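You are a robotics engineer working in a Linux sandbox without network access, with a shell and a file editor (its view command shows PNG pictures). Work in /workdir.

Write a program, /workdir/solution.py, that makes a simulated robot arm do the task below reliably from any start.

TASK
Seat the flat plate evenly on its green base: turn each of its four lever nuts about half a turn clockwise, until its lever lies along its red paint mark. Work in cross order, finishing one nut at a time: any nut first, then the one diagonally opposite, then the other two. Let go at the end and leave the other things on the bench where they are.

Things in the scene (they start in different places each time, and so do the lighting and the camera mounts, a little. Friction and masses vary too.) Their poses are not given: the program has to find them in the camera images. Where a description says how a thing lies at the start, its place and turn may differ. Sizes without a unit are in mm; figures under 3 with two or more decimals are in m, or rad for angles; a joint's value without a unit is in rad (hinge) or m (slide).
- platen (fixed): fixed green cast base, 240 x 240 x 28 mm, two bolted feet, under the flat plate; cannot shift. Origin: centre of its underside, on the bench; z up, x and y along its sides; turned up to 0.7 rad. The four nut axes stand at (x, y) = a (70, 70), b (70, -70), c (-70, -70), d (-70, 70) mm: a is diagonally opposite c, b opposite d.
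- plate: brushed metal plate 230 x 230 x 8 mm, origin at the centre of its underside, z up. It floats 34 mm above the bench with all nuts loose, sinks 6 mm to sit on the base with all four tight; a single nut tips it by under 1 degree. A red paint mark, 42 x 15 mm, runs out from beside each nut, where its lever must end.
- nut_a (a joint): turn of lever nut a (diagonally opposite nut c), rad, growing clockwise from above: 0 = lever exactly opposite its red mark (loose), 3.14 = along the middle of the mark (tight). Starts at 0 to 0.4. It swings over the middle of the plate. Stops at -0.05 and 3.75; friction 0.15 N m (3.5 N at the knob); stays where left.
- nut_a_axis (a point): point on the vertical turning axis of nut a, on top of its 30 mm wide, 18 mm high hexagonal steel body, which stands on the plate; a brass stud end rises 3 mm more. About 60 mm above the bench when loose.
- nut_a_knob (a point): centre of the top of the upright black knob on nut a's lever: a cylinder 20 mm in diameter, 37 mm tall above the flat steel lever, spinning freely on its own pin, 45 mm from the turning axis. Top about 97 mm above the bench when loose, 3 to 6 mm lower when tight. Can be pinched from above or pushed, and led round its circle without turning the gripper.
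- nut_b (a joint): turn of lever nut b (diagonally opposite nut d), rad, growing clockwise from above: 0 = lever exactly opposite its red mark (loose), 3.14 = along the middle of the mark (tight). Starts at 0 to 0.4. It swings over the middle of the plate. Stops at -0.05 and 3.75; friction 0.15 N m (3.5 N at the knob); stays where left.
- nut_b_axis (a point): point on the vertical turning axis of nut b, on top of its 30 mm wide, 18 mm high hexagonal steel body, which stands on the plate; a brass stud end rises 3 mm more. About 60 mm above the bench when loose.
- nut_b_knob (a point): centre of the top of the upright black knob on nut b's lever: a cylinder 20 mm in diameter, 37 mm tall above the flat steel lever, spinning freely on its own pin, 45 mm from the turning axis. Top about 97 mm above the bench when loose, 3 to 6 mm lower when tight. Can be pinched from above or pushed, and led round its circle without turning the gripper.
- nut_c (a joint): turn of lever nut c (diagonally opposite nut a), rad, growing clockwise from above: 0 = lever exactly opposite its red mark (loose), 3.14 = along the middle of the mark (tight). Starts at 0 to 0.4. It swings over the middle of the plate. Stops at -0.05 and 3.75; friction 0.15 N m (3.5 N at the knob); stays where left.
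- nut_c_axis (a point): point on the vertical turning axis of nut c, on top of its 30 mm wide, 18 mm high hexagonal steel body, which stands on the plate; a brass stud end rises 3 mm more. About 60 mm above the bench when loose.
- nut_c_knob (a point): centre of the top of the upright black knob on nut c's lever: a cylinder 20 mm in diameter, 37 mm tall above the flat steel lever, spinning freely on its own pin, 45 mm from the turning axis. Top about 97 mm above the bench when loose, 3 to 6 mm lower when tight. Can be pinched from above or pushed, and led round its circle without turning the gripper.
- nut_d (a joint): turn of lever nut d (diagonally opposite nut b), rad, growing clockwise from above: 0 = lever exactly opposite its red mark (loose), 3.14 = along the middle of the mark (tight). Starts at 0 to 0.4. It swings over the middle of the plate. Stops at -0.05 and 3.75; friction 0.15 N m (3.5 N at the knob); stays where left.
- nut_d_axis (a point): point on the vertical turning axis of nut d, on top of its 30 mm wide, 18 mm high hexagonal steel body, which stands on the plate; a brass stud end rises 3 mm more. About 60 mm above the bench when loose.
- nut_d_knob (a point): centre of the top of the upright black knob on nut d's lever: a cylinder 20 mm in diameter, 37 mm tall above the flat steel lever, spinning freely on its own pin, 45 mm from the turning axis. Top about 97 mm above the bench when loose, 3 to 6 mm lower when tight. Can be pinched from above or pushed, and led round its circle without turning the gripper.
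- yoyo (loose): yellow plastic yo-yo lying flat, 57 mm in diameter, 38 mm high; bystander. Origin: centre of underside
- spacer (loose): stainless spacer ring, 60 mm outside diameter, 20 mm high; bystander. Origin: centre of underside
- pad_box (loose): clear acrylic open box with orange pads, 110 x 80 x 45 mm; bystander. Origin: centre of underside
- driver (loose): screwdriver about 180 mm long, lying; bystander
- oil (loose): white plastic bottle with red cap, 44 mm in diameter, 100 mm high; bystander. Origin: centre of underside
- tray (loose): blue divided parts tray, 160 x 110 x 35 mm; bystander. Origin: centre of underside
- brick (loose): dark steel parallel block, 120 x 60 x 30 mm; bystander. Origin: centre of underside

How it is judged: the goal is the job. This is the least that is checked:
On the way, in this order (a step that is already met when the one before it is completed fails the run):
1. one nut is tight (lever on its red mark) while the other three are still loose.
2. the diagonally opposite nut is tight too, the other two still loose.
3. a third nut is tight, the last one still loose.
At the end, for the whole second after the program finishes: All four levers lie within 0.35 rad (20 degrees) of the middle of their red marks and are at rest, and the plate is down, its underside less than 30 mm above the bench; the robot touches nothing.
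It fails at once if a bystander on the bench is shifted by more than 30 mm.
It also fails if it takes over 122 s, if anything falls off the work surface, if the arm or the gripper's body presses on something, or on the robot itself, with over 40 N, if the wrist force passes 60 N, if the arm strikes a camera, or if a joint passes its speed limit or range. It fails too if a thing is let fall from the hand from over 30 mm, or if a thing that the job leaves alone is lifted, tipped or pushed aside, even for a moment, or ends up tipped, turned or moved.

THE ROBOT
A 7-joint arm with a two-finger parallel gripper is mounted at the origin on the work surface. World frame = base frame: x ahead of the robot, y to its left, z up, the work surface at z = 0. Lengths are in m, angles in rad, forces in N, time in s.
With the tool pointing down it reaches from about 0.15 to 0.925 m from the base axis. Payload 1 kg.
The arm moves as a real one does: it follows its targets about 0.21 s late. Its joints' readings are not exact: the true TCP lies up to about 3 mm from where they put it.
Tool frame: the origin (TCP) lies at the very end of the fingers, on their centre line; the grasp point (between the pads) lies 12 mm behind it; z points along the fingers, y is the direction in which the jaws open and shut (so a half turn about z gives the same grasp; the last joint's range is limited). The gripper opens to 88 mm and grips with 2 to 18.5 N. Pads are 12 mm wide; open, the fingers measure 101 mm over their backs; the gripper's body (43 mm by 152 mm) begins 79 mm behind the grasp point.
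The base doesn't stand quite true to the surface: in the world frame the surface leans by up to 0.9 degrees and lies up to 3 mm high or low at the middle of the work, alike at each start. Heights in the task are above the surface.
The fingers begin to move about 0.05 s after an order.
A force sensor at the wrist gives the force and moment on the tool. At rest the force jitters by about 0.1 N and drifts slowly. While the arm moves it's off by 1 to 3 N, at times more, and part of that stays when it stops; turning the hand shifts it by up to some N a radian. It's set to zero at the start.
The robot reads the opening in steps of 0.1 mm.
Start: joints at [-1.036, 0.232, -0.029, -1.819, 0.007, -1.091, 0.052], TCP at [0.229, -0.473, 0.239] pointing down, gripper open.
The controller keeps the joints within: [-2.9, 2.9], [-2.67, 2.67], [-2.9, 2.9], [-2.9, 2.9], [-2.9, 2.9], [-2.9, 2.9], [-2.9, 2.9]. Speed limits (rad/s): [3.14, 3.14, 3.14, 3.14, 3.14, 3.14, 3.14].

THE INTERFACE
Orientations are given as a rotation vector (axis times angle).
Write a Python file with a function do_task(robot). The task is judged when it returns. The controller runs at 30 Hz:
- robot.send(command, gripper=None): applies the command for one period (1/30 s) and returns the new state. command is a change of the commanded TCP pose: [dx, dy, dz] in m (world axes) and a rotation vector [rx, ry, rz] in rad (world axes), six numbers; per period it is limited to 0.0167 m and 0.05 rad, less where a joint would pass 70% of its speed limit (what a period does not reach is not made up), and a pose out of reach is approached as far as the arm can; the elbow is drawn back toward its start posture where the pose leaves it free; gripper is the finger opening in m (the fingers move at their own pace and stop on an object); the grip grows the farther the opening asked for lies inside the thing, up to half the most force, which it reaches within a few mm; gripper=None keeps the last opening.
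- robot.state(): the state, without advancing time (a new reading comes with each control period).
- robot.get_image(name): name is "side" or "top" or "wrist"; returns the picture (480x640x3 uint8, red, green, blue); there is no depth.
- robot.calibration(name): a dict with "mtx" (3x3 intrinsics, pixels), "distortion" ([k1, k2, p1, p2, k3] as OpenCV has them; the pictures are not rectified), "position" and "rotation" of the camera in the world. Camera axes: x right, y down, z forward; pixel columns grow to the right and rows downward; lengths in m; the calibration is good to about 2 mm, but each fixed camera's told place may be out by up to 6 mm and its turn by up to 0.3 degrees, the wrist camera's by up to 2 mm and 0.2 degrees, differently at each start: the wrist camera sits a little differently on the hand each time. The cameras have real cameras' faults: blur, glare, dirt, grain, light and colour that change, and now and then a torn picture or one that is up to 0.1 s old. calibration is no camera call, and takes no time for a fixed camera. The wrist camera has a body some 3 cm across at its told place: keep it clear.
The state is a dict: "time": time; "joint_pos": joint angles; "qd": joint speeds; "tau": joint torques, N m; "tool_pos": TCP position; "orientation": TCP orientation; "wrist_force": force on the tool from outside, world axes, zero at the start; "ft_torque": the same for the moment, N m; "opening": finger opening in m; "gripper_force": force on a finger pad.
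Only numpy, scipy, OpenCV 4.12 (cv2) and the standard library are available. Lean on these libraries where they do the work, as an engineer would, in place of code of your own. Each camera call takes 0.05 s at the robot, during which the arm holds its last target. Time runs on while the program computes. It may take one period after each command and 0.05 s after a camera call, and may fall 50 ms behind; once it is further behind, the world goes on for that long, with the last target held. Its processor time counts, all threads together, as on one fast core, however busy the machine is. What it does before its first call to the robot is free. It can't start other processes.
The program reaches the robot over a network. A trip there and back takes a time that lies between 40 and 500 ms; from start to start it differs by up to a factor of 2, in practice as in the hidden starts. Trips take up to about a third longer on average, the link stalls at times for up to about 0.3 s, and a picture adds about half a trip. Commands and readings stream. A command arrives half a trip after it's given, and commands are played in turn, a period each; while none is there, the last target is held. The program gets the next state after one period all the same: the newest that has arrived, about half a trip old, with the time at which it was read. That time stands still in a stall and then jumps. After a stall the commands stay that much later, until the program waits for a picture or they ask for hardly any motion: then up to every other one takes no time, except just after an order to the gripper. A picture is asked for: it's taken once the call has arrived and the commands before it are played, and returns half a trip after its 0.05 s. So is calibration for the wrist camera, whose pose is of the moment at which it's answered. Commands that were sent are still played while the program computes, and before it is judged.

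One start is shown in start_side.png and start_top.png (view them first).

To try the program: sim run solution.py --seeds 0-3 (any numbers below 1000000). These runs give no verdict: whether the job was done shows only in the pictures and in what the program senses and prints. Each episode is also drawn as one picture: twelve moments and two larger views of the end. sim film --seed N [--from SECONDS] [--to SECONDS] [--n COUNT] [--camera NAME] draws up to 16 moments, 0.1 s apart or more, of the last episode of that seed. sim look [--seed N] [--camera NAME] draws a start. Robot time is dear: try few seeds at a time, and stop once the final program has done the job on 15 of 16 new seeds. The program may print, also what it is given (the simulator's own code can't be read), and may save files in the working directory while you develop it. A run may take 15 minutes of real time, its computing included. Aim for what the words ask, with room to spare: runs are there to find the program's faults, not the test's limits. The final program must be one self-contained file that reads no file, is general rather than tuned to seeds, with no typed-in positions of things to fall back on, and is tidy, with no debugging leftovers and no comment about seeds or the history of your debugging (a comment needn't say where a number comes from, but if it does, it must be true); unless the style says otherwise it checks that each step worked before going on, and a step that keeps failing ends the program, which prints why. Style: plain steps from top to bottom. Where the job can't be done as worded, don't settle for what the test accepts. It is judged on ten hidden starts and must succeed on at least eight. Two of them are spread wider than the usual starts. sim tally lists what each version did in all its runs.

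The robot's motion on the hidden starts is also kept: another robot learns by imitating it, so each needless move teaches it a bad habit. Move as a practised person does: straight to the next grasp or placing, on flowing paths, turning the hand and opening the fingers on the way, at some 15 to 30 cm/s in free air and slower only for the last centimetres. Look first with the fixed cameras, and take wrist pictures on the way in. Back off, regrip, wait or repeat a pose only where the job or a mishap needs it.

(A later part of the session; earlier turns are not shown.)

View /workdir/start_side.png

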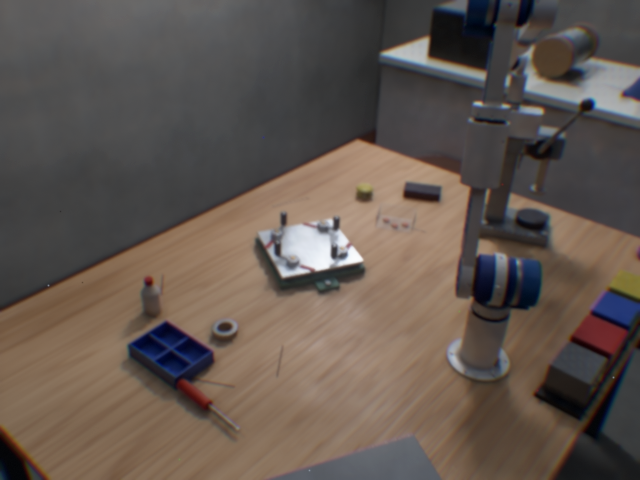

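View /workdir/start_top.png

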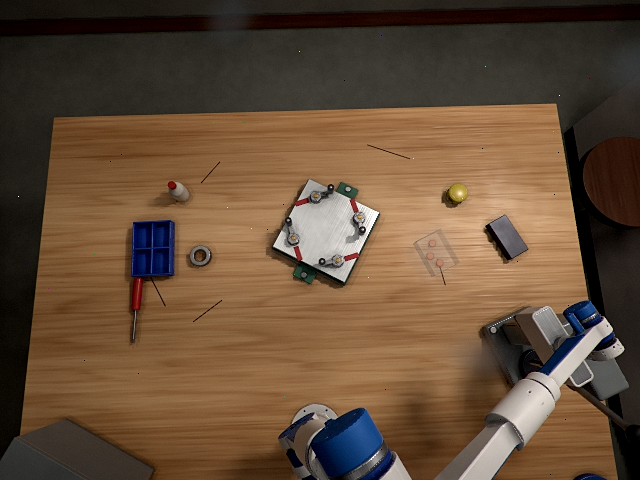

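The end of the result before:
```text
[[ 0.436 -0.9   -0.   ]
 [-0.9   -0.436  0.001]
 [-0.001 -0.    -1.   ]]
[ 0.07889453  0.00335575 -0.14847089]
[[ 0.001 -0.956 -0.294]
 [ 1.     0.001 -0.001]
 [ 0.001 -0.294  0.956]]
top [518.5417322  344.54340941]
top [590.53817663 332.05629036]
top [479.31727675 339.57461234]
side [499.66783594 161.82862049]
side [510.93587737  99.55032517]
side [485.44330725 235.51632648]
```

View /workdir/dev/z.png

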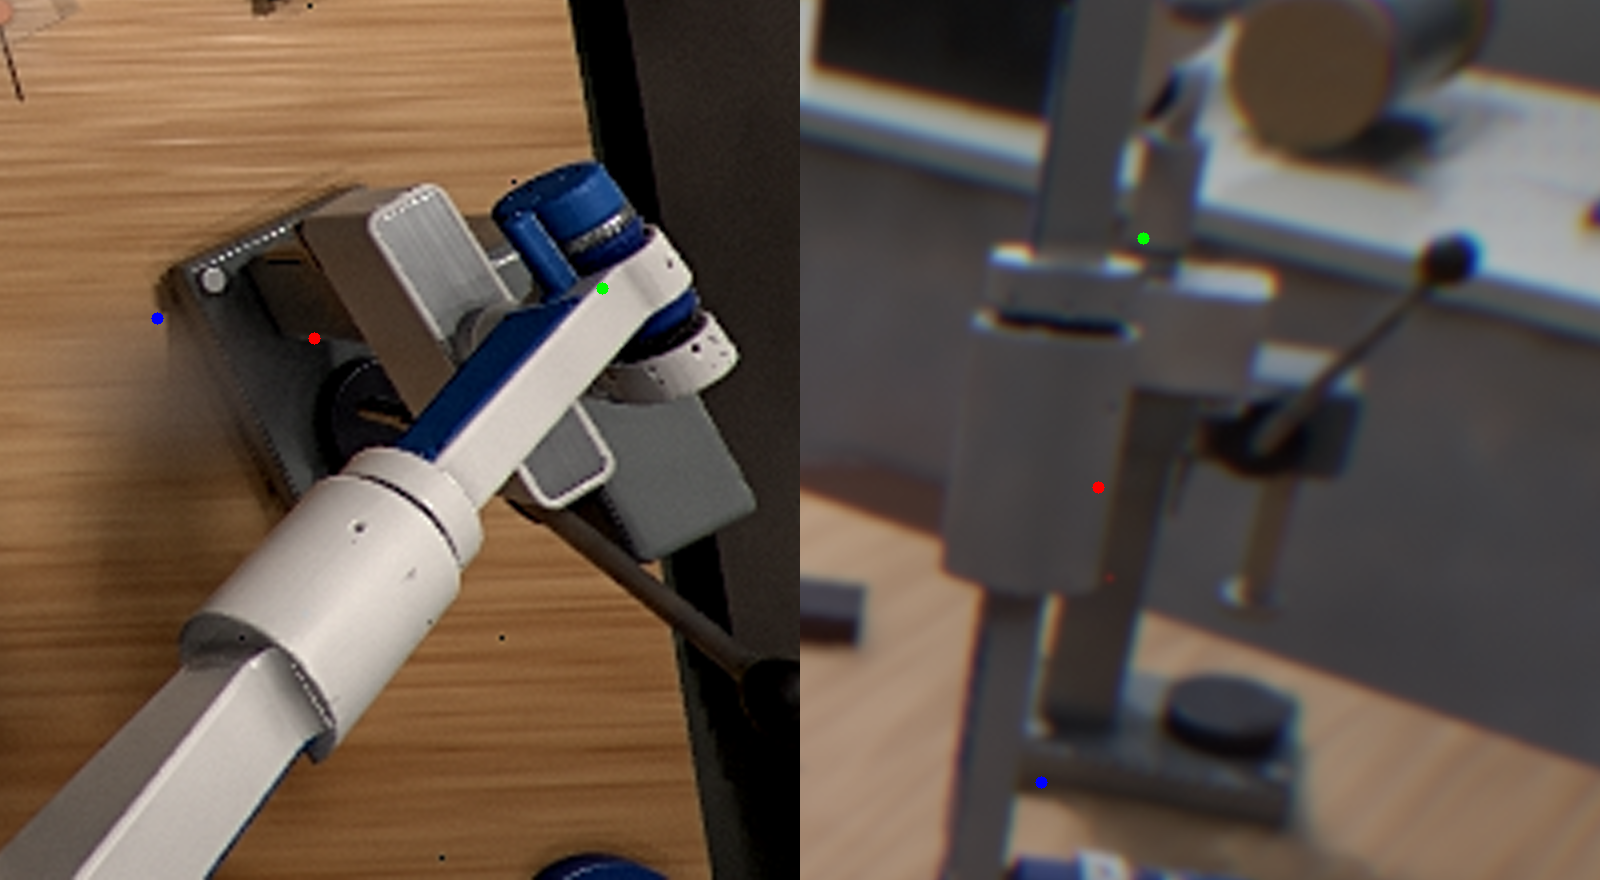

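```bash
cd /workdir; for s in 2 3 4 5 6 7 8 9 10 11 12 13; do sim look --seed $s --camera top >/dev/null; done
cat > dev/top.py <<'E'
import numpy as np, cv2, time
from scipy.spatial.transform import Rotation
class Camera:
    def __init__(s,c):
        s.mtx,s.dist=np.array(c["mtx"]),np.array(c["distortion"]); s.pos=np.array(c["position"]); s.rot=Rotation.from_rotvec(c["rotation"])
    def project(s,p):
        q=s.rot.inv().apply(np.reshape(p,(-1,3))-s.pos)
        return cv2.projectPoints(q,np.zeros(3),np.zeros(3),s.mtx,s.dist)[0].reshape(-1,2)
def unit(a): return np.array([np.cos(a),np.sin(a)])
def redness(im):
    r,g,b=cv2.split(im.astype(np.float32))
    return np.clip((r-g-np.abs(g-b))/(r+g+b+30),0,0.25)
def find(im,cam):
    cell=0.003
    xs=np.arange(0.1,0.95,cell); ys=np.arange(-0.6,0.6,cell)
    X,Y=np.meshgrid(xs,ys)
    q=cam.rot.inv().apply(np.c_[X.ravel(),Y.ravel(),np.full(X.size,0.042)]-cam.pos)
    uv=(q/q[:,2:]@cam.mtx.T)[:,:2].reshape(*X.shape,2).astype(np.float32)
    red=cv2.remap(redness(cv2.medianBlur(im,3)),uv,None,cv2.INTER_LINEAR)
    best=(-1,)
    n=50
    for yaw in np.radians(np.arange(-45,45,3)):
        t=np.zeros((2*n+1,2*n+1),np.float32)
        for k in range(4):
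            a=yaw+np.pi/4+k*np.pi/2; c=0.099*unit(a); d=unit(a+np.pi/2); e=unit(a)
            pts=[c+d*r+e*w for r,w in((.02,-.0075),(.062,-.0075),(.062,.0075),(.02,.0075))]
            cv2.fillConvexPoly(t,np.round((np.array(pts)/cell+n)*16).astype(np.int32),1,shift=4)
        m=cv2.matchTemplate(red,t,cv2.TM_CCORR)/t.sum() if 0 else cv2.matchTemplate(red+1e-3*np.random.rand(*red.shape).astype(np.float32),t,cv2.TM_CCOEFF_NORMED)
        _,v,_,l=cv2.minMaxLoc(m)
        if v>best[0]: best=(v,xs[l[0]+n],ys[l[1]+n],yaw)
    return best
if __name__=="__main__":
    cam=Camera({'mtx':[[413.087,0,319.5],[0,413.087,239.5],[0,0,1]],'distortion':np.zeros(5),'position':[ 0.28727451, -0.02660842,  1.20643355],'rotation':[-2.11007051,  2.12673375, -0.19802447]})
    out=[]
    for s in range(1,13):
        im=cv2.imread(f'pics/look_{s}.png'); t=time.process_time(); b=find(im[...,::-1].copy(),cam); print(s,np.round(b,3),time.process_time()-t)
        u=cam.project([b[1],b[2],.042])[0].astype(int)
        out.append(cv2.resize(im[u[1]-80:u[1]+80,u[0]-80:u[0]+80],None,fx=2.5,fy=2.5,interpolation=cv2.INTER_CUBIC))
    cv2.imwrite('dev/z.png',np.vstack([np.hstack(out[i:i+4]) for i in(0,4,8)]))
E
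python3 dev/top.py
```

View /workdir/dev/z.png

```text
1 [0.918 0.493 0.144 0.681] 0.329387933
2 [ 0.256  0.514 -0.003  0.576] 0.2036868460000001
3 [ 0.856  0.544  0.051 -0.576] 0.19502192900000015
4 [ 0.751  0.535 -0.087  0.105] 0.194460509
5 [ 0.828  0.61  -0.033 -0.209] 0.19503223999999997
6 [ 0.899  0.523 -0.111 -0.681] 0.19329303900000006
7 [ 0.864  0.619 -0.075  0.052] 0.19527915000000018
8 [ 0.89   0.556  0.033 -0.471] 0.19513984200000012
9 [0.824 0.547 0.045 0.367] 0.19379266799999995
10 [0.866 0.511 0.048 0.   ] 0.19359452899999985
11 [ 0.906  0.622 -0.072 -0.524] 0.1932517279999999
12 [ 0.855  0.61  -0.114 -0.314] 0.19335803799999995
```

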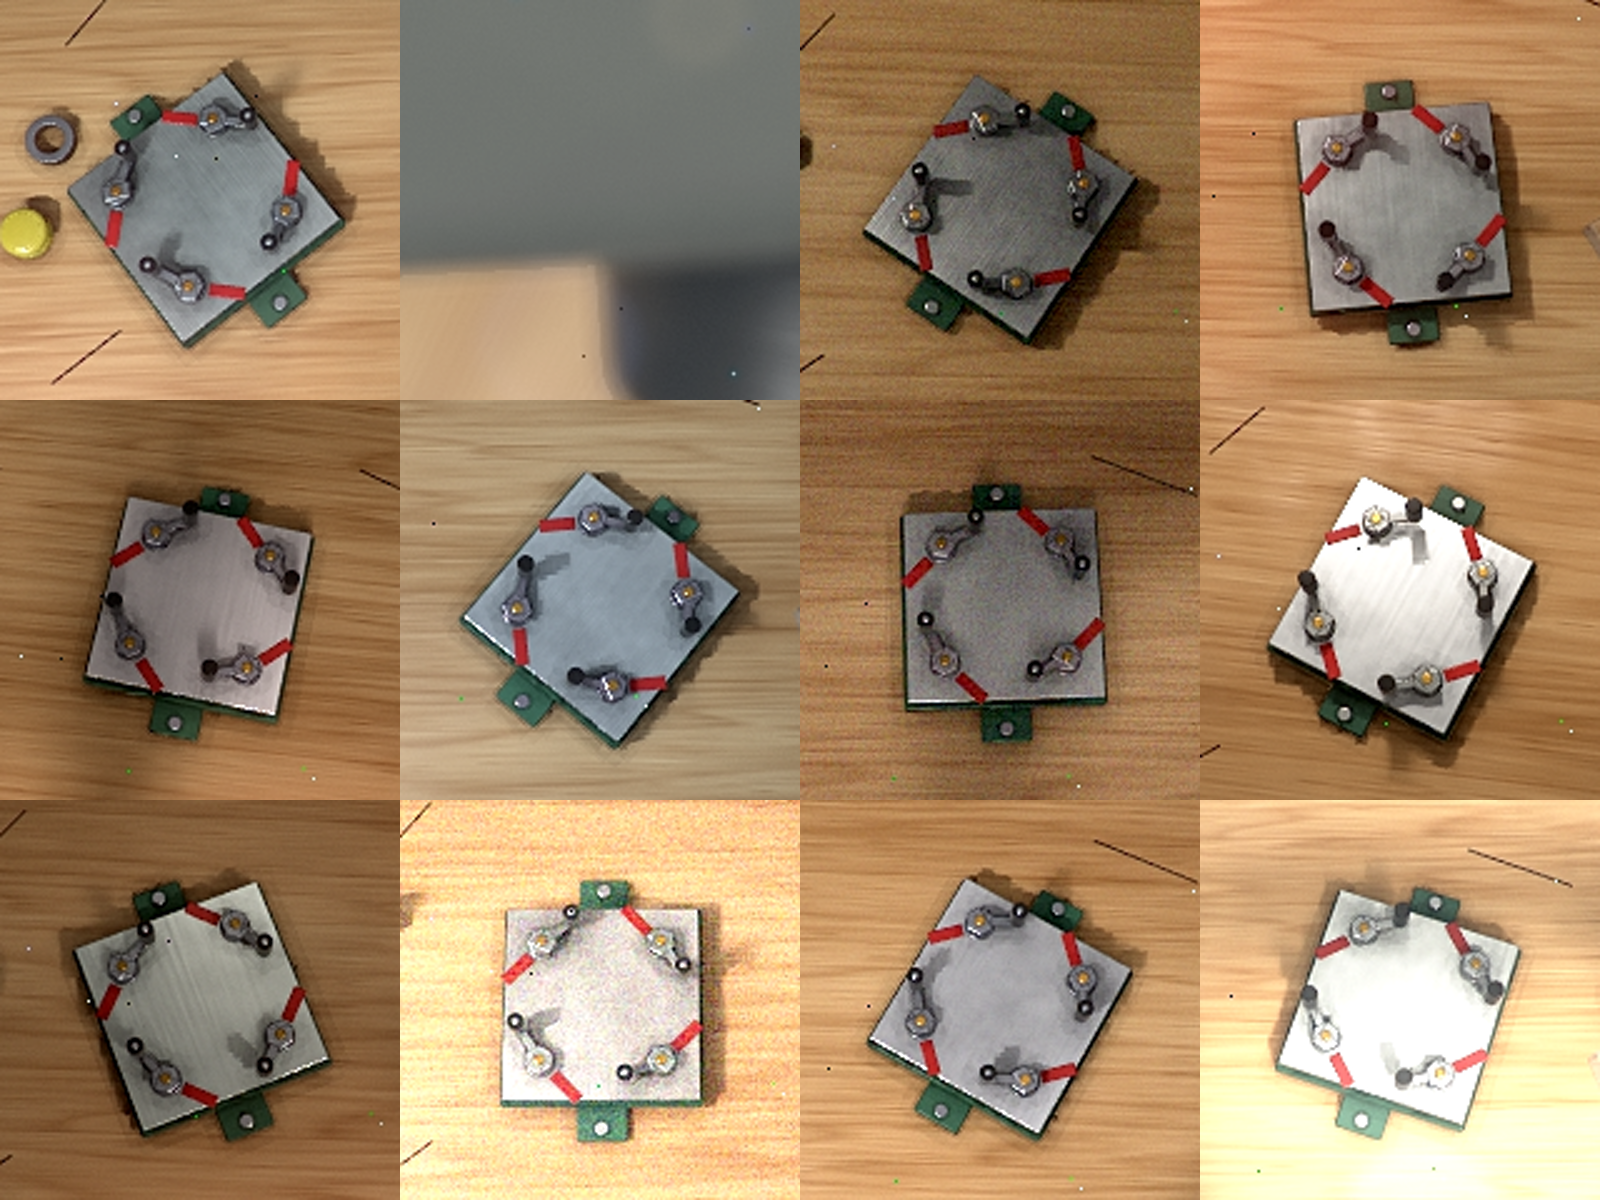

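```bash
cd /workdir; ls pics; (sed '/^if __name__/,$d' dev/top.py; cat <<'E'
import pickle
def do_task(robot):
    cam=Camera(robot.calibration("top")); im=robot.get_image("top"); b=find(im,cam); print(b)
    s=robot.state(); p=np.array(s["tool_pos"]); R=Rotation.from_rotvec(s["orientation"]); log=[]; shots=[]
    c=robot.calibration("wrist"); shots.append((im,c,robot.state()))
    def go(q,T):
        nonlocal p
        p0=p.copy(); n=int(T*30)
        for i in range(1,n+1):
            u=i/n; u=u*u*(3-2*u); t=p0+(q-p0)*u
            s=robot.send(np.r_[t-p,0,0,0]); p=t; log.append((p,s))
    def shot():
        im=robot.get_image("wrist"); s=robot.state(); c=robot.calibration("wrist"); s2=robot.state(); shots.append((im,c,s2,s))
        Rt=Rotation.from_rotvec(s2["orientation"])
        print(s["time"],s2["time"],(1e3*(s["tool_pos"]-p)).round(2),(1e3*(s2["tool_pos"]-p)).round(2),(1e3*Rt.inv().apply(c["position"]-s2["tool_pos"])).round(2),(Rt.inv()*Rotation.from_rotvec(c["rotation"])).as_rotvec().round(4),s2["wrist_force"].round(1))
    x=R.apply([1,0,0])
    v=np.array([b[1],b[2],0.24])-0.02*x
    go(v,2.8); shot(); shot()
    for k in (0,2):
        a=b[3]+np.pi/4+k*np.pi/2
        go(np.r_[np.array(b[1:3])+.099*unit(a)+.045*unit(a-np.pi/2-.2),0.13],1.2); shot()
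    pickle.dump((b,log,shots),open(f"/workdir/dev/e1_{b[1]:.3f}_{b[2]:.3f}.pkl","wb"))
E
) > dev/p1.py; sim run dev/p1.py --seeds 10-12; ls dev
python3 -c "
import pickle,glob,cv2,numpy as np
rows=[]
for f in sorted(glob.glob('dev/e1*')):
    b,log,sh=pickle.load(open(f,'rb')); rows.append(np.hstack([sh[i][0][...,::-1] for i in (1,3,4)]))
cv2.imwrite('dev/z.png',np.vstack(rows))"
```

View /workdir/dev/z.png

```text
film_1_0.png
look_1.png
look_10.png
look_11.png
look_12.png
look_13.png
look_14.png
look_2.png
look_3.png
look_4.png
look_5.png
look_6.png
look_7.png
look_8.png
look_9.png
seed 10: ran (12.37 s)
  peaks (forces smoothed over 0.04 s; joint_speed as a share of its limit): {'wrist_N': 0.3, 'joint_speed': 0.2}
  printed:
    (0.9055947065353394, np.float64(0.6010000000000004), np.float64(-0.07199999999999951), np.float64(-0.47123889803846897))
    4.6833 5.2583 [-0.2  -0.94  0.41] [ 0.16 -0.54  0.38] [  78.9     3.36 -148.47] [-0.2337 -0.2349  1.557 ] [-0.5 -0.2 -0.5]
    5.9 6.3 [ 0.18 -0.5   0.38] [ 0.18 -0.5   0.38] [  78.9     3.36 -148.46] [-0.2337 -0.2349  1.557 ] [-0.7 -0.1 -0.5]
    8.1917 8.6083 [-1.04 -0.24  1.48] [ 0.16 -0.48  0.61] [  78.9     3.36 -148.47] [-0.2337 -0.2349  1.557 ] [-0.   0.   0.6]
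    10.4833 10.8833 [ 2.55 -0.79  0.55] [ 0.37 -0.55  0.3 ] [  78.9     3.36 -148.46] [-0.2337 -0.2349  1.557 ] [-0.1 -0.3  0. ]
seed 11: ran (10.44 s)
  peaks (forces smoothed over 0.04 s; joint_speed as a share of its limit): {'wrist_N': 0.31, 'joint_speed': 0.19}
  printed:
    (0.8655901551246643, np.float64(0.6070000000000004), np.float64(-0.09299999999999953), np.float64(-0.3141592653589793))
    4.0417 4.325 [-0.2  -0.91  0.42] [ 0.09 -0.69  0.41] [  78.9     3.36 -148.47] [-0.2337 -0.2349  1.557 ] [-0.1 -0.   0.3]
    4.7833 5.0583 [ 0.17 -0.51  0.38] [ 0.18 -0.5   0.38] [  78.9     3.36 -148.47] [-0.2337 -0.2349  1.557 ] [ 0.1 -0.   0.4]
    6.75 7.0167 [-2.09 -0.17  2.13] [ 0.02 -0.51  0.99] [  78.9     3.36 -148.46] [-0.2337 -0.2349  1.557 ] [-0.1  0.  -0. ]
    8.7083 8.9833 [ 3.19 -0.57  0.58] [ 0.67 -0.46  0.27] [  78.91    3.34 -148.47] [-0.2337 -0.2349  1.557 ] [ 0.  -0.2  0.1]
seed 12: ran (10.63 s)
  peaks (forces smoothed over 0.04 s; joint_speed as a share of its limit): {'wrist_N': 0.72, 'joint_speed': 0.27}
  printed:
    (0.8634684085845947, np.float64(0.6010000000000004), np.float64(0.10200000000000065), np.float64(-0.47123889803846897))
    4.0917 4.4167 [-1.37 -2.43  0.38] [ 0.04 -0.94  0.46] [  78.9     3.37 -148.47] [-0.2337 -0.2349  1.557 ] [-0.4  0.3 -0.1]
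    4.8333 5.1417 [ 0.17 -0.56  0.38] [ 0.17 -0.49  0.38] [  78.9     3.36 -148.46] [-0.2337 -0.2349  1.557 ] [-0.7  0.2  0.1]
    6.8583 7.1333 [-1.44 -1.02  1.83] [ 0.1  -0.6   0.91] [  78.9     3.37 -148.48] [-0.2337 -0.2349  1.557 ] [-0.2  0.4  0.6]
    8.875 9.175 [ 2.83 -0.64  0.56] [ 0.57 -0.61  0.27] [  78.93    3.26 -148.46] [-0.2337 -0.2349  1.557 ] [-0.5  0.3  0.5]
seed 10 drawn, picture: /workdir/pics/film_4_10.png
seed 11 drawn, picture: /workdir/pics/film_4_11.png
seed 12 drawn, picture: /workdir/pics/film_4_12.png
3 run
a.py
e1_0.601_-0.072.pkl
e1_0.601_0.102.pkl
e1_0.607_-0.093.pkl
p0.py
p1.py
top.py
z.png
```

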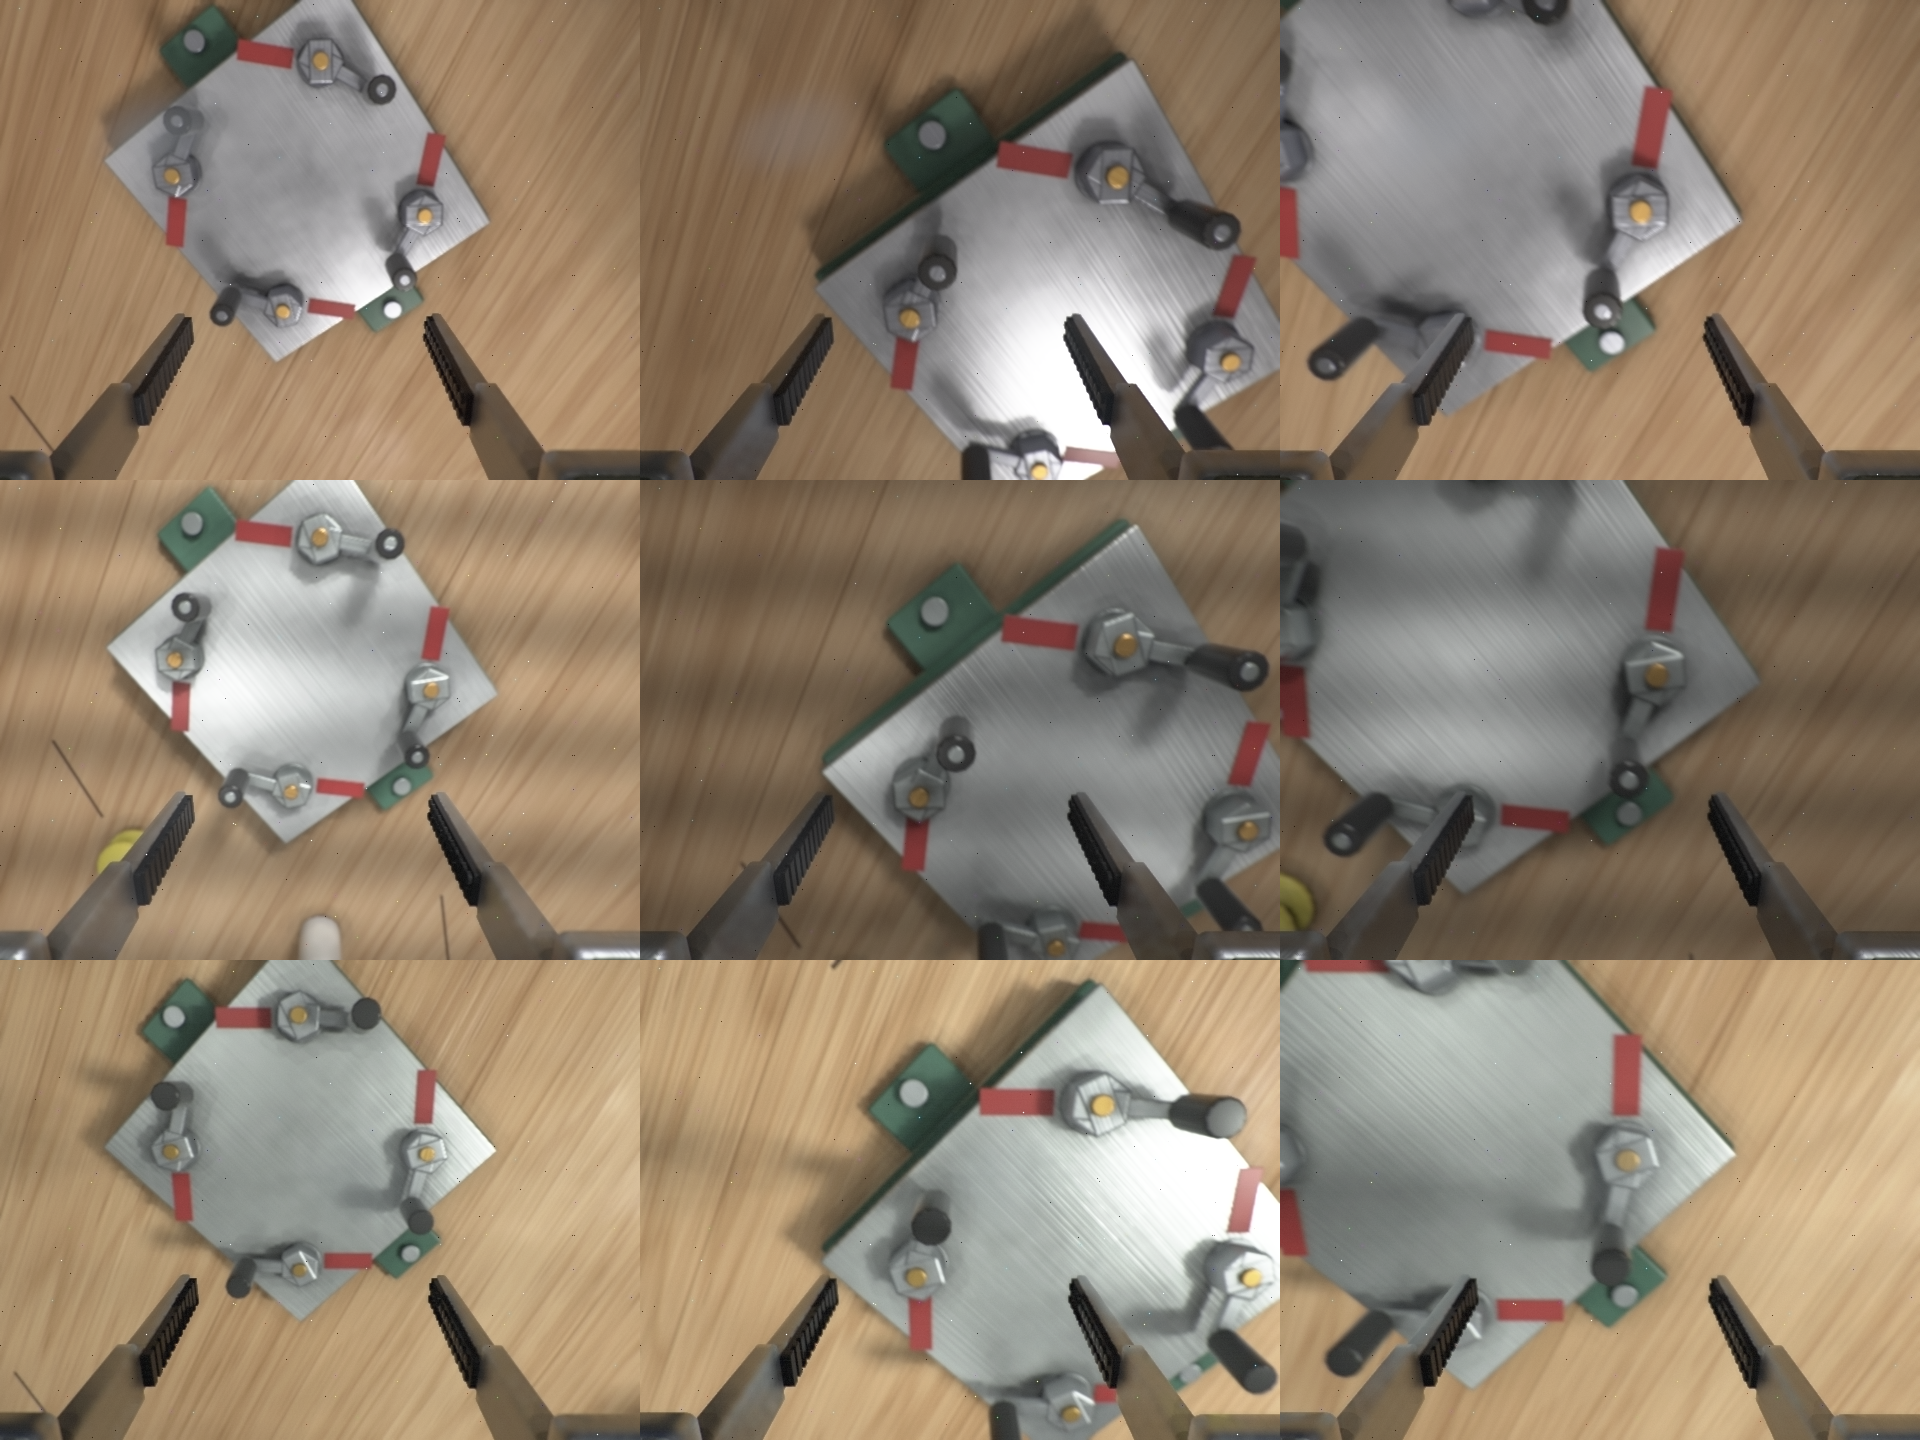

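```bash
cd /workdir; cat > dev/w.py <<'E'
import pickle,glob,cv2,numpy as np
from top import *
from scipy.optimize import least_squares
def back(cam,uv,z):
    d=cam.rot.apply(np.c_[cv2.undistortPoints(np.array(uv,float).reshape(-1,1,2),cam.mtx,cam.dist).reshape(-1,2),np.ones(len(uv))])
    return cam.pos+d*((z-cam.pos[2])/d[:,2:])
def blob(score,u,rad,thr):
    m=np.zeros(score.shape,np.uint8); cv2.circle(m,tuple(np.int32(u)),rad,1,-1)
    s=cv2.GaussianBlur(score,(0,0),1)*m
    n,l,st,c=cv2.connectedComponentsWithStats((s>0.5*np.percentile(s[m>0],thr)).astype(np.uint8))
    i=1+np.argmax(st[1:,4]); return l==i
for f in sorted(glob.glob('e1*')):
    b,log,sh=pickle.load(open(f,'rb'))
    im,c,_,_=sh[2]; cam=Camera(c); im=cv2.medianBlur(im,3)
    r,g,bl=cv2.split(im.astype(np.float32)); red=np.clip(r-g-abs(g-bl),0,None); yel=np.clip(np.minimum(r,g)-bl,0,None)
    S=[];M=[]
    for k in range(4):
        a=b[3]+np.pi/4+k*np.pi/2; ax=np.array(b[1:3])+.099*unit(a)
        m=blob(yel,cam.project([*ax,.063])[0],22,97); S.append(np.argwhere(m).mean(0)[::-1])
        m=blob(red,cam.project([*(ax+.04*unit(a+np.pi/2)),.042])[0],45,95); M.append(np.argwhere(m)[:,::-1])
    def st(p): return np.array([[*(p[:2]+.07*2**.5*unit(p[3]+np.pi/4+k*np.pi/2)),p[2]] for k in range(4)])
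    o=least_squares(lambda p:(cam.project(st(p))-S).ravel(),[b[1],b[2],.063,b[3]]); print(np.round(b,4),o.x.round(4),o.fun.round(1))
    for k in range(4):
        P=back(cam,M[k],o.x[2]-.021)[:,:2]-st(o.x)[k,:2]; a=o.x[3]+np.pi/4+k*np.pi/2
        l=P@unit(a+np.pi/2)*1e3; w=P@unit(a)*1e3; print('   ',np.round([l.min(),l.max(),l.mean(),w.min(),w.max(),w.mean()],1))
T=np.array([s['time'] for p,s in log]);P=np.array([p for p,s in log]);Q=np.array([s['tool_pos'] for p,s in log])
for i in range(84,120,2): print(T[i],P[i].round(4),Q[i].round(4))
E
cd dev; python3 w.py
```

```text
[ 0.9056  0.601  -0.072  -0.4712] [ 0.6052 -0.0668  0.0611 -0.4904] [ 0.   0.   0.  -0.2  0.2  0.3 -0.2 -0.1]
    [21.9 63.9 42.6 -6.5  8.8  1.1]
    [21.2 62.8 41.9 -6.2  8.5  1.1]
    [22.4 62.8 43.2 -7.5  7.4 -0. ]
    [21.6 63.1 42.6 -7.   7.8  0.2]
[ 0.8635  0.601   0.102  -0.4712] [ 0.6012  0.0999  0.0644 -0.4493] [ 0.1 -0.2  0.2 -0.2  0.3  0.5 -0.5 -0. ]
    [23.  64.3 43.8 -6.3  8.4  0.9]
    [21.4 63.2 42.3 -5.8  9.   1.5]
    [20.6 62.1 41.5 -7.2  7.6  0.2]
    [21.4 62.4 42.2 -7.1  7.2 -0. ]
[ 0.8656  0.607  -0.093  -0.3142] [ 0.6128 -0.0895  0.061  -0.3397] [ 0.1  0.1 -0.1 -0.1  0.   0.1 -0.1 -0.1]
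    [22.1 63.8 42.5 -6.   8.8  1.4]
    [21.5 63.1 42.  -5.5  8.2  1.3]
    [21.9 62.2 42.4 -6.8  7.2  0.1]
    [23.4 63.  43.7 -6.5  7.6  0.4]
5.0917 [ 0.5985 -0.075   0.2398] [ 0.5985 -0.0755  0.2404]
5.15 [ 0.6004 -0.0753  0.2379] [ 0.5985 -0.0755  0.2404]
5.2167 [ 0.604  -0.0759  0.2342] [ 0.5985 -0.0755  0.2404]
5.25 [ 0.609  -0.0766  0.2292] [ 0.5985 -0.0755  0.2404]
5.3417 [ 0.6153 -0.0776  0.2228] [ 0.5985 -0.0755  0.2404]
5.425 [ 0.6226 -0.0787  0.2155] [ 0.5985 -0.0755  0.2404]
5.4833 [ 0.6307 -0.0799  0.2073] [ 0.5985 -0.0755  0.2404]
5.4917 [ 0.6393 -0.0812  0.1986] [ 0.5985 -0.0755  0.2404]
5.5583 [ 0.6482 -0.0825  0.1896] [ 0.5988 -0.0755  0.2401]
5.625 [ 0.6573 -0.0839  0.1804] [ 0.6    -0.0758  0.2389]
5.7583 [ 0.6663 -0.0852  0.1714] [ 0.6067 -0.0766  0.2324]
5.825 [ 0.6749 -0.0865  0.1627] [ 0.6119 -0.0774  0.2272]
5.8917 [ 0.683  -0.0877  0.1545] [ 0.6182 -0.0784  0.2207]
5.925 [ 0.6902 -0.0888  0.1472] [ 0.6217 -0.0789  0.2172]
5.9917 [ 0.6965 -0.0898  0.1409] [ 0.6293 -0.0801  0.2094]
6.0917 [ 0.7015 -0.0905  0.1358] [ 0.6417 -0.0819  0.1968]
6.1417 [ 0.7051 -0.0911  0.1322] [ 0.6482 -0.0829  0.1902]
6.2167 [ 0.707  -0.0914  0.1302] [ 0.658  -0.0844  0.1801]
```

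```bash
cd /workdir; cat > solution.py <<'E'
"""Seat the plate: turn its four lever nuts onto their red marks, in cross order.

The top camera finds the plate by its marks, a wrist picture on the way in gives the nut axes
and lever angles, and each knob is then pinched and led round its circle.
"""
import cv2
import numpy as np
from scipy.optimize import least_squares
from scipy.spatial.transform import Rotation

RATE = 30

# The fixture, in m; heights are above the bench with the nuts loose.
AXIS_RADIUS = 0.070 * np.sqrt(2)
PLATE_Z, STUD_Z, LEVER_Z, KNOB_Z = 0.042, 0.0615, 0.060, 0.097
MARK_MIDDLE, MARK_LENGTH, MARK_WIDTH = 0.042, 0.042, 0.015
LEVER_LENGTH, KNOB_RADIUS = 0.045, 0.010
TIGHT = np.pi
SINK_PER_RAD = 0.003 / np.pi

# The way it is handled.
VIEW_Z = 0.24           # TCP height from which the wrist camera sees all four nuts
VIEW_SHIFT = 0.02       # keeps the fingers out of that view
PINCH_DEPTH = 0.022     # fingertips below the top of the knob
CLEARANCE = 0.025       # fingertips above the knobs on the way between them
OPEN, SHUT, WIDE = 0.046, 0.012, 0.088
TRAVEL_SPEED, TURN_SPEED = 0.22, 1.5    # mean speeds, m/s and rad/s
FORCE_LIMIT = 30.0
TURN_TOLERANCE = 0.2
TRIES = 3

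UP = np.array([0.0, 0.0, 1.0])


class Failure(Exception):
    """A step that cannot be completed."""


def heading(angle):
    """Horizontal unit vector(s) at the given angle(s)."""
    return np.stack([np.cos(angle), np.sin(angle), np.zeros_like(angle)], axis=-1)


def ease(u):
    """Minimum-jerk progress from 0 to 1."""
    u = np.clip(u, 0, 1)
    return u ** 3 * (10 - 15 * u + 6 * u * u)


# ---------------------------------------------------------------- geometry

class Plate:
    """Pose of the fixture. Nuts are numbered 0 to 3 anticlockwise, so k and k + 2 are opposite."""

    def __init__(self, x, y, z, yaw):
        self.origin = np.array([x, y, z])
        self.yaw = yaw

    def bearing(self, nut):
        return self.yaw + np.pi / 4 + nut * np.pi / 2

    def axis(self, nut, height):
        return self.origin + AXIS_RADIUS * heading(self.bearing(nut)) + height * UP

    def lever(self, nut, turn):
        """Direction of the lever at a clockwise turn from its loose position."""
        return heading(self.bearing(nut) - np.pi / 2 - turn)

    def mark(self, nut):
        return self.axis(nut, PLATE_Z) + MARK_MIDDLE * self.lever(nut, TIGHT)

    def mark_corners(self, nut):
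        along = self.lever(nut, TIGHT) * MARK_LENGTH / 2
        across = heading(self.bearing(nut)) * MARK_WIDTH / 2
        return self.mark(nut) + np.array([along + across, along - across,
                                          -along - across, -along + across])

    def knob(self, nut, turns):
        """Top of a knob. The plate sinks under a nut with its own turn and, half as much, with
        the turn of each neighbour."""
        sunk = SINK_PER_RAD * (turns[nut] + (turns[nut - 1] + turns[nut - 3]) / 2)
        return self.axis(nut, KNOB_Z - sunk) + LEVER_LENGTH * self.lever(nut, turns[nut])


class Camera:
    def __init__(self, calibration):
        self.mtx = np.array(calibration["mtx"], float)
        self.distortion = np.array(calibration["distortion"], float)
        self.position = np.array(calibration["position"], float)
        self.rotation = Rotation.from_rotvec(calibration["rotation"])

    def project(self, points):
        local = self.rotation.inv().apply(np.reshape(points, (-1, 3)) - self.position)
        zero = np.zeros(3)
        return cv2.projectPoints(local, zero, zero, self.mtx, self.distortion)[0].reshape(-1, 2)

    def plan_view(self, image, corner, cell, size):
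        """The image laid onto the level plane through corner; columns run along x, rows along y."""
        to_plane = np.column_stack([[cell, 0, 0], [0, cell, 0], corner - self.position])
        to_camera = self.rotation.inv().as_matrix() @ to_plane
        maps = cv2.initUndistortRectifyMap(self.mtx, self.distortion, np.linalg.inv(to_camera),
                                           np.eye(3), size, cv2.CV_32FC1)
        return cv2.remap(image, *maps, cv2.INTER_LINEAR)


class WristCamera(Camera):
    """A camera that keeps its place on the hand."""

    def __init__(self, calibration, state):
        super().__init__(calibration)
        to_hand = Rotation.from_rotvec(state["orientation"]).inv()
        self.mount_position = to_hand.apply(self.position - state["tool_pos"])
        self.mount_rotation = to_hand * self.rotation

    def follow(self, state):
        hand = Rotation.from_rotvec(state["orientation"])
        self.position = state["tool_pos"] + hand.apply(self.mount_position)
        self.rotation = hand * self.mount_rotation


# ---------------------------------------------------------------- vision

def redness(image):
    r, g, b = cv2.split(image.astype(np.float32))
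    return np.clip((r - g - np.abs(g - b)) / (r + g + b + 30), 0, 0.25)


def yellowness(image):
    r, g, b = cv2.split(image.astype(np.float32))
    return np.clip(np.minimum(r, g) - b, 0, None)


def find_plate(image, camera):
    """Rough pose of the plate, from the pinwheel of its red marks; None if it is not seen."""
    cell, half = 0.003, 50
    corner = np.array([0.05, -0.66, PLATE_Z])
    red = camera.plan_view(redness(image), corner, cell, (320, 440))
    best_score, best = 0.5, None
    for yaw in np.radians(np.arange(-45, 45, 3)):
        template = np.zeros((2 * half + 1, 2 * half + 1), np.float32)
        for nut in range(4):
            corners = Plate(0, 0, 0, yaw).mark_corners(nut)[:, :2] / cell + half
            cv2.fillConvexPoly(template, np.round(corners * 16).astype(np.int32), 1, shift=4)
        # One fixed speck per window keeps the normalised match defined where nothing is red.
        red[::2 * half, ::2 * half] = 0.25
        _, score, _, place = cv2.minMaxLoc(cv2.matchTemplate(red, template, cv2.TM_CCOEFF_NORMED))
        if score > best_score:
            x, y = corner[:2] + (np.array(place) + half) * cell
            best_score, best = score, Plate(x, y, 0.0, yaw)
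    return best


def find_patch(colour, camera, near, reach, area):
    """Pixel at the centre of the coloured patch of about this area near a point, or None."""
    cell = 0.0005
    half = int(reach / cell)
    corner = near - [half * cell, half * cell, 0]
    view = camera.plan_view(colour, corner, cell, (2 * half + 1, 2 * half + 1))
    view = cv2.GaussianBlur(view, (0, 0), 1.5)
    cells = area / cell ** 2
    ground, peak = np.percentile(view, [50, 100 * (1 - 0.5 * cells / view.size)])
    mask = (view > (ground + peak) / 2).astype(np.uint8)
    count, _, stats, centres = cv2.connectedComponentsWithStats(mask)
    if count < 2:
        return None
    largest = 1 + np.argmax(stats[1:, cv2.CC_STAT_AREA])
    if not 0.6 < stats[largest, cv2.CC_STAT_AREA] / cells < 1.6:
        return None
    return camera.project(corner + np.append(centres[largest] * cell, 0))[0]


def fit_plate(guess, camera, pixels):
    """The plate that best explains the pixels of four marks and four studs (None where unseen),
    and the miss in pixels of each one seen."""
    seen = [i for i, pixel in enumerate(pixels) if pixel is not None]
    targets = np.array([pixels[i] for i in seen])

    def misses(pose):
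        plate = Plate(*pose)
        points = [plate.mark(n) for n in range(4)] + [plate.axis(n, STUD_Z) for n in range(4)]
        return (camera.project(points)[seen] - targets).ravel()

    fit = least_squares(misses, [*guess.origin, guess.yaw], loss="soft_l1", f_scale=0.7,
                        x_scale=[1, 1, 1, 10])
    return Plate(*fit.x), np.linalg.norm(fit.fun.reshape(-1, 2), axis=1)


def refine_plate(image, camera, rough):
    """Exact pose of the plate from its marks and brass studs; None if they do not agree."""
    red, yellow = redness(image), yellowness(image)
    marks = [find_patch(red, camera, rough.mark(n), 0.045, MARK_LENGTH * MARK_WIDTH)
             for n in range(4)]
    if sum(mark is not None for mark in marks) < 2:
        return None
    plate, _ = fit_plate(rough, camera, marks)
    studs = [find_patch(yellow, camera, plate.axis(n, STUD_Z), 0.014, 80e-6) for n in range(4)]
    plate, misses = fit_plate(plate, camera, marks + studs)
    print("misses", misses.round(1), plate.origin.round(4), round(plate.yaw, 3))  # DEV
    return plate if np.sum(misses < 2.5) >= 6 and abs(plate.origin[2]) < 0.015 else None


def measure_turn(image, camera, plate, turns, nut, low, high):
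    """Turn of a nut between low and high, where the outline of its black knob shows best;
    None if it shows nowhere."""
    shade = cv2.GaussianBlur(np.log(image.max(axis=2) + np.float32(20)), (0, 0), 0.8)
    around = np.linspace(0, 2 * np.pi, 36, endpoint=False)
    outward = heading(around)
    candidates = np.arange(low, high, 0.015)
    scores = []
    for turn in candidates:
        top = plate.knob(nut, np.where(np.arange(4) == nut, turn, turns))
        # The outline is the far half of the top's rim and the two sides of the cylinder.
        away = (top - camera.position) * [1, 1, 0]
        slant = np.linalg.norm(away) / (camera.position[2] - top[2])
        away /= np.linalg.norm(away)
        rim = outward if slant < 0.06 else outward[outward @ away > -0.1]
        side = np.cross(UP, away)
        drops = np.linspace(0, 0.7 * (KNOB_Z - LEVER_Z), 1 + int(20 * slant))
        normals = np.vstack([rim, np.repeat([side, -side], len(drops), axis=0)])
        centres = top - np.r_[np.zeros(len(rim)), drops, drops][:, None] * UP
        outside, inside = (
            cv2.remap(shade, camera.project(centres + radius * normals)[None].astype(np.float32),
                      None, cv2.INTER_LINEAR, borderMode=cv2.BORDER_REPLICATE)
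            for radius in (KNOB_RADIUS + 0.002, KNOB_RADIUS - 0.002))
        scores.append(np.mean(np.tanh((outside - inside) / 0.4)))
    best = np.argmax(scores)
    print("nut", nut, round(candidates[best], 3), round(scores[best], 2))  # DEV
    return candidates[best] if scores[best] > 0.15 else None


# ---------------------------------------------------------------- motion

class Arm:
    """Moves the TCP along smooth paths; the hand keeps pointing down as it does at the start."""

    def __init__(self, robot):
        self.robot = robot
        self.state = robot.state()
        self.target = np.array(self.state["tool_pos"])

    def step(self, target, opening=None):
        self.state = self.robot.send(np.r_[target - self.target, 0, 0, 0], gripper=opening)
        self.target = target

    def force(self):
        return np.linalg.norm(self.state["wrist_force"])

    def follow(self, path, opening=None):
        """Play a path, one point per period; False if it was given up because of resistance."""
        limit = max(FORCE_LIMIT, self.force() + 10)
        for point in path:
            self.step(point, opening)
            if self.force() > limit:
                return False
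        return True

    def wait_for(self, condition, seconds, opening=None):
        for _ in range(int(seconds * RATE)):
            self.step(self.target, opening)
            if condition(self.state):
                return True
        return False

    def settle(self, tolerance):
        return self.wait_for(lambda s: np.linalg.norm(s["tool_pos"] - self.target) < tolerance, 1.5)

    def path_to(self, goal, safe_z):
        """One flowing path: up to safe_z if below it, across, and down onto the goal."""
        top = max(self.target[2], safe_z, goal[2])
        rise, fall = top - self.target[2], top - goal[2]
        across = (goal - self.target) * [1, 1, 0]
        rise_time, fall_time = (0.45 + height / TRAVEL_SPEED for height in (rise, fall))
        across_time = 0.35 + np.linalg.norm(across) / TRAVEL_SPEED
        # Crossing overlaps the rise and the fall wherever the fingers are near or above safe_z.
        u = np.linspace(0, 1, 101)
        clear_z = safe_z - 0.8 * CLEARANCE
        risen = rise_time * np.mean(self.target[2] + rise * ease(u) < clear_z)
        falling = fall_time * np.mean(top - fall * ease(u) >= clear_z)
        across_start = max(risen - 0.1 * across_time, 0)
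        fall_start = max(across_start + 0.95 * across_time - falling, 0)
        end = max(rise_time, across_start + across_time, fall_start + fall_time)
        t = np.arange(1, np.ceil(end * RATE) + 1)[:, None] / RATE
        return (self.target + across * ease((t - across_start) / across_time)
                + UP * (rise * ease(t / rise_time) - fall * ease((t - fall_start) / fall_time)))


def holds_knob(state):
    return state["gripper_force"] > 3 and abs(state["opening"] - 2 * KNOB_RADIUS) < 0.003


def safe_height(plate):
    return plate.origin[2] + KNOB_Z + CLEARANCE


# ---------------------------------------------------------------- steps

def locate_plate(robot):
    camera = Camera(robot.calibration("top"))
    for _ in range(TRIES):
        plate = find_plate(cv2.medianBlur(robot.get_image("top"), 3), camera)
        if plate is not None:
            return plate
    raise Failure("the top camera does not show the plate's red marks")


def go_to_view(arm, plate):
    hand_x = Rotation.from_rotvec(arm.state["orientation"]).apply([1, 0, 0])
    view = plate.origin - VIEW_SHIFT * hand_x + VIEW_Z * UP
    if not arm.follow(arm.path_to(view, safe_height(plate))):
        raise Failure("the hand met an obstacle on its way over the plate")
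    arm.follow([view] * 6)


def wrist_picture(arm, camera):
    image = arm.robot.get_image("wrist")
    camera.follow(arm.robot.state())
    return cv2.medianBlur(image, 3)


def survey(arm, camera, rough):
    """Exact pose of the plate and the turn of each loose nut."""
    for _ in range(TRIES):
        image = wrist_picture(arm, camera)
        plate = refine_plate(image, camera, rough)
        if plate is not None:
            turns = [measure_turn(image, camera, plate, np.zeros(4), n, -0.1, 0.6) for n in range(4)]
            if None not in turns:
                return plate, np.array(turns)
    raise Failure("the wrist camera does not show the nuts clearly")


def turn_nut(arm, plate, turns, nut):
    """Pinch a knob, lead it onto its mark and let go. Returns what went wrong, or None."""
    def pinch_point(turn):
        return plate.knob(nut, np.where(np.arange(4) == nut, turn, turns)) - PINCH_DEPTH * UP

    if not arm.follow(arm.path_to(pinch_point(turns[nut]), safe_height(plate)), OPEN):
        return "the fingers met resistance on the way to the knob"
    if not arm.wait_for(holds_knob, 2.0, SHUT):
        return "the fingers missed the knob"
    sweep = TIGHT - turns[nut]
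    periods = int(RATE * (0.3 + abs(sweep) / TURN_SPEED))
    progress = ease(np.arange(1, periods + 1) / periods)
    if not arm.follow([pinch_point(turns[nut] + sweep * u) for u in progress]):
        return "the nut resisted"
    if not arm.settle(0.004):
        return "the lever did not reach its mark"
    if not holds_knob(arm.state):
        return "the knob slipped out"
    return None


def do_task(robot):
    try:
        arm = Arm(robot)
        camera = WristCamera(robot.calibration("wrist"), arm.state)
        rough = locate_plate(robot)
        go_to_view(arm, rough)
        plate, turns = survey(arm, camera, rough)
        first = min(range(4), key=lambda n: np.linalg.norm(plate.knob(n, turns) - arm.target))
        for nut in (first + np.array([0, 2, 3, 1])) % 4:
            print(nut, turn_nut(arm, plate, turns, nut), arm.state["time"])
            turns[nut] = TIGHT
            arm.follow([arm.target] * 3, OPEN)
        go_to_view(arm, plate)
        image = wrist_picture(arm, camera)
        [measure_turn(image, camera, plate, turns, n, 2.5, 3.8) for n in range(4)]
    except Failure as failure:
        print("Stopped:", failure)
E
cat > dev/wrap.py <<'E'

import pickle as _pk
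_inner = do_task
class _Rec:
    def __init__(s, r): s.r=r; s.log=[]; s.shots=[]; s.p=np.array(r.state()["tool_pos"]); s.cal={}; s.g=None
    def send(s,c,gripper=None):
        st=s.r.send(c,gripper=gripper); s.p=s.p+np.array(c[:3]); s.g=gripper if gripper is not None else s.g; s.log.append((s.p,s.g,st)); return st
    def state(s): return s.r.state()
    def calibration(s,n):
        c=s.r.calibration(n); s.cal[n]=(c,s.r.state()); return c
    def get_image(s,n):
        im=s.r.get_image(n); s.shots.append((n,im,s.r.state())); return im
def do_task(robot):
    r=_Rec(robot)
    try: _inner(r)
    finally:
        name="run_%08d"%(int(r.shots[0][1].astype(np.int64).sum())%10**8)
        print(name); _pk.dump((r.log,r.shots,r.cal),open(f"/workdir/dev/{name}.pkl","wb"))
E
cat > dev/t1.py <<'E'
import sys; sys.path.insert(0,'..')
from solution import *
import pickle,glob,time
for f in sorted(glob.glob('e1*')):
    b,log,sh=pickle.load(open(f,'rb'))
    im,c,_,_=sh[2]; cam=Camera(c); im=cv2.medianBlur(im,3); t=time.process_time()
    p=refine_plate(im,cam,Plate(b[1],b[2],0,b[3])); 
    T=[measure_turn(im,cam,p,np.zeros(4),n,-.1,.6) for n in range(4)]; print(time.process_time()-t)
    for i in (3,4):
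        cam=Camera(sh[i][1]); measure_turn(cv2.medianBlur(sh[i][0],3),cam,p,np.zeros(4),(i-3)*2,-.1,.6)
cam=Camera({'mtx':[[413.087,0,319.5],[0,413.087,239.5],[0,0,1]],'distortion':np.zeros(5),'position':[ 0.28727451, -0.02660842,  1.20643355],'rotation':[-2.11007051,  2.12673375, -0.19802447]})
for s in range(1,15):
    t=time.process_time();p=find_plate(cv2.medianBlur(cv2.imread(f'../pics/look_{s}.png')[...,::-1].copy(),3),cam); print(s,p and (p.origin,p.yaw),time.process_time()-t)
E
cd dev; python3 t1.py
```

```text
misses [0.4 0.4 0.5 0.2 0.4 0.3 0.3 0.7] [ 6.055e-01 -6.680e-02 -1.000e-04] -0.49
nut 0 0.29 0.38
nut 1 0.17 0.88
nut 2 0.305 0.65
nut 3 0.335 0.94
0.09007255900000011
nut 0 0.08 0.24
nut 2 -0.055 0.57
misses [1.3 0.7 0.5 0.2 0.3 0.3 0.9 0.6] [0.6012 0.1002 0.0034] -0.449
nut 0 0.38 0.74
nut 1 0.185 0.55
nut 2 0.23 0.62
nut 3 0.065 0.88
0.08553524800000001
nut 0 -0.055 0.28
nut 2 -0.055 0.19
misses [0.6 0.4 0.3 0.6 0.6 0.3 0.1 0.7] [ 6.131e-01 -8.950e-02  1.000e-04] -0.339
nut 0 0.26 0.73
nut 1 0.05 0.83
nut 2 0.215 0.77
nut 3 0.065 0.92
0.08162505199999992
nut 0 0.035 0.3
nut 2 -0.1 0.41
1 (array([0.494, 0.144, 0.   ]), np.float64(0.6806784082777885)) 0.06121401500000001
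2 None 0.05814580400000002
3 (array([0.542, 0.051, 0.   ]), np.float64(-0.5759586531581288)) 0.0591244150000001
4 (array([ 0.533, -0.087,  0.   ]), np.float64(0.10471975511965978)) 0.059450637999999945
5 (array([ 0.611, -0.033,  0.   ]), np.float64(-0.20943951023931956)) 0.05952859799999999
6 (array([ 0.524, -0.111,  0.   ]), np.float64(-0.6806784082777885)) 0.06100311599999997
7 (array([ 0.62 , -0.075,  0.   ]), np.float64(0.0)) 0.059219256
8 (array([0.554, 0.033, 0.   ]), np.float64(-0.47123889803846897)) 0.05972950399999988
9 (array([0.545, 0.048, 0.   ]), np.float64(0.3665191429188092)) 0.05970933600000006
10 (array([0.512, 0.048, 0.   ]), np.float64(0.0)) 0.05947433499999999
11 (array([ 0.623, -0.072,  0.   ]), np.float64(-0.5235987755982988)) 0.06091410600000002
12 (array([ 0.611, -0.114,  0.   ]), np.float64(-0.3141592653589793)) 0.06036521599999989
13 (array([0.605, 0.096, 0.   ]), np.float64(-0.47123889803846897)) 0.05881921400000012
14 (array([0.56 , 0.003, 0.   ]), np.float64(-0.3141592653589793)) 0.058421646999999854
```

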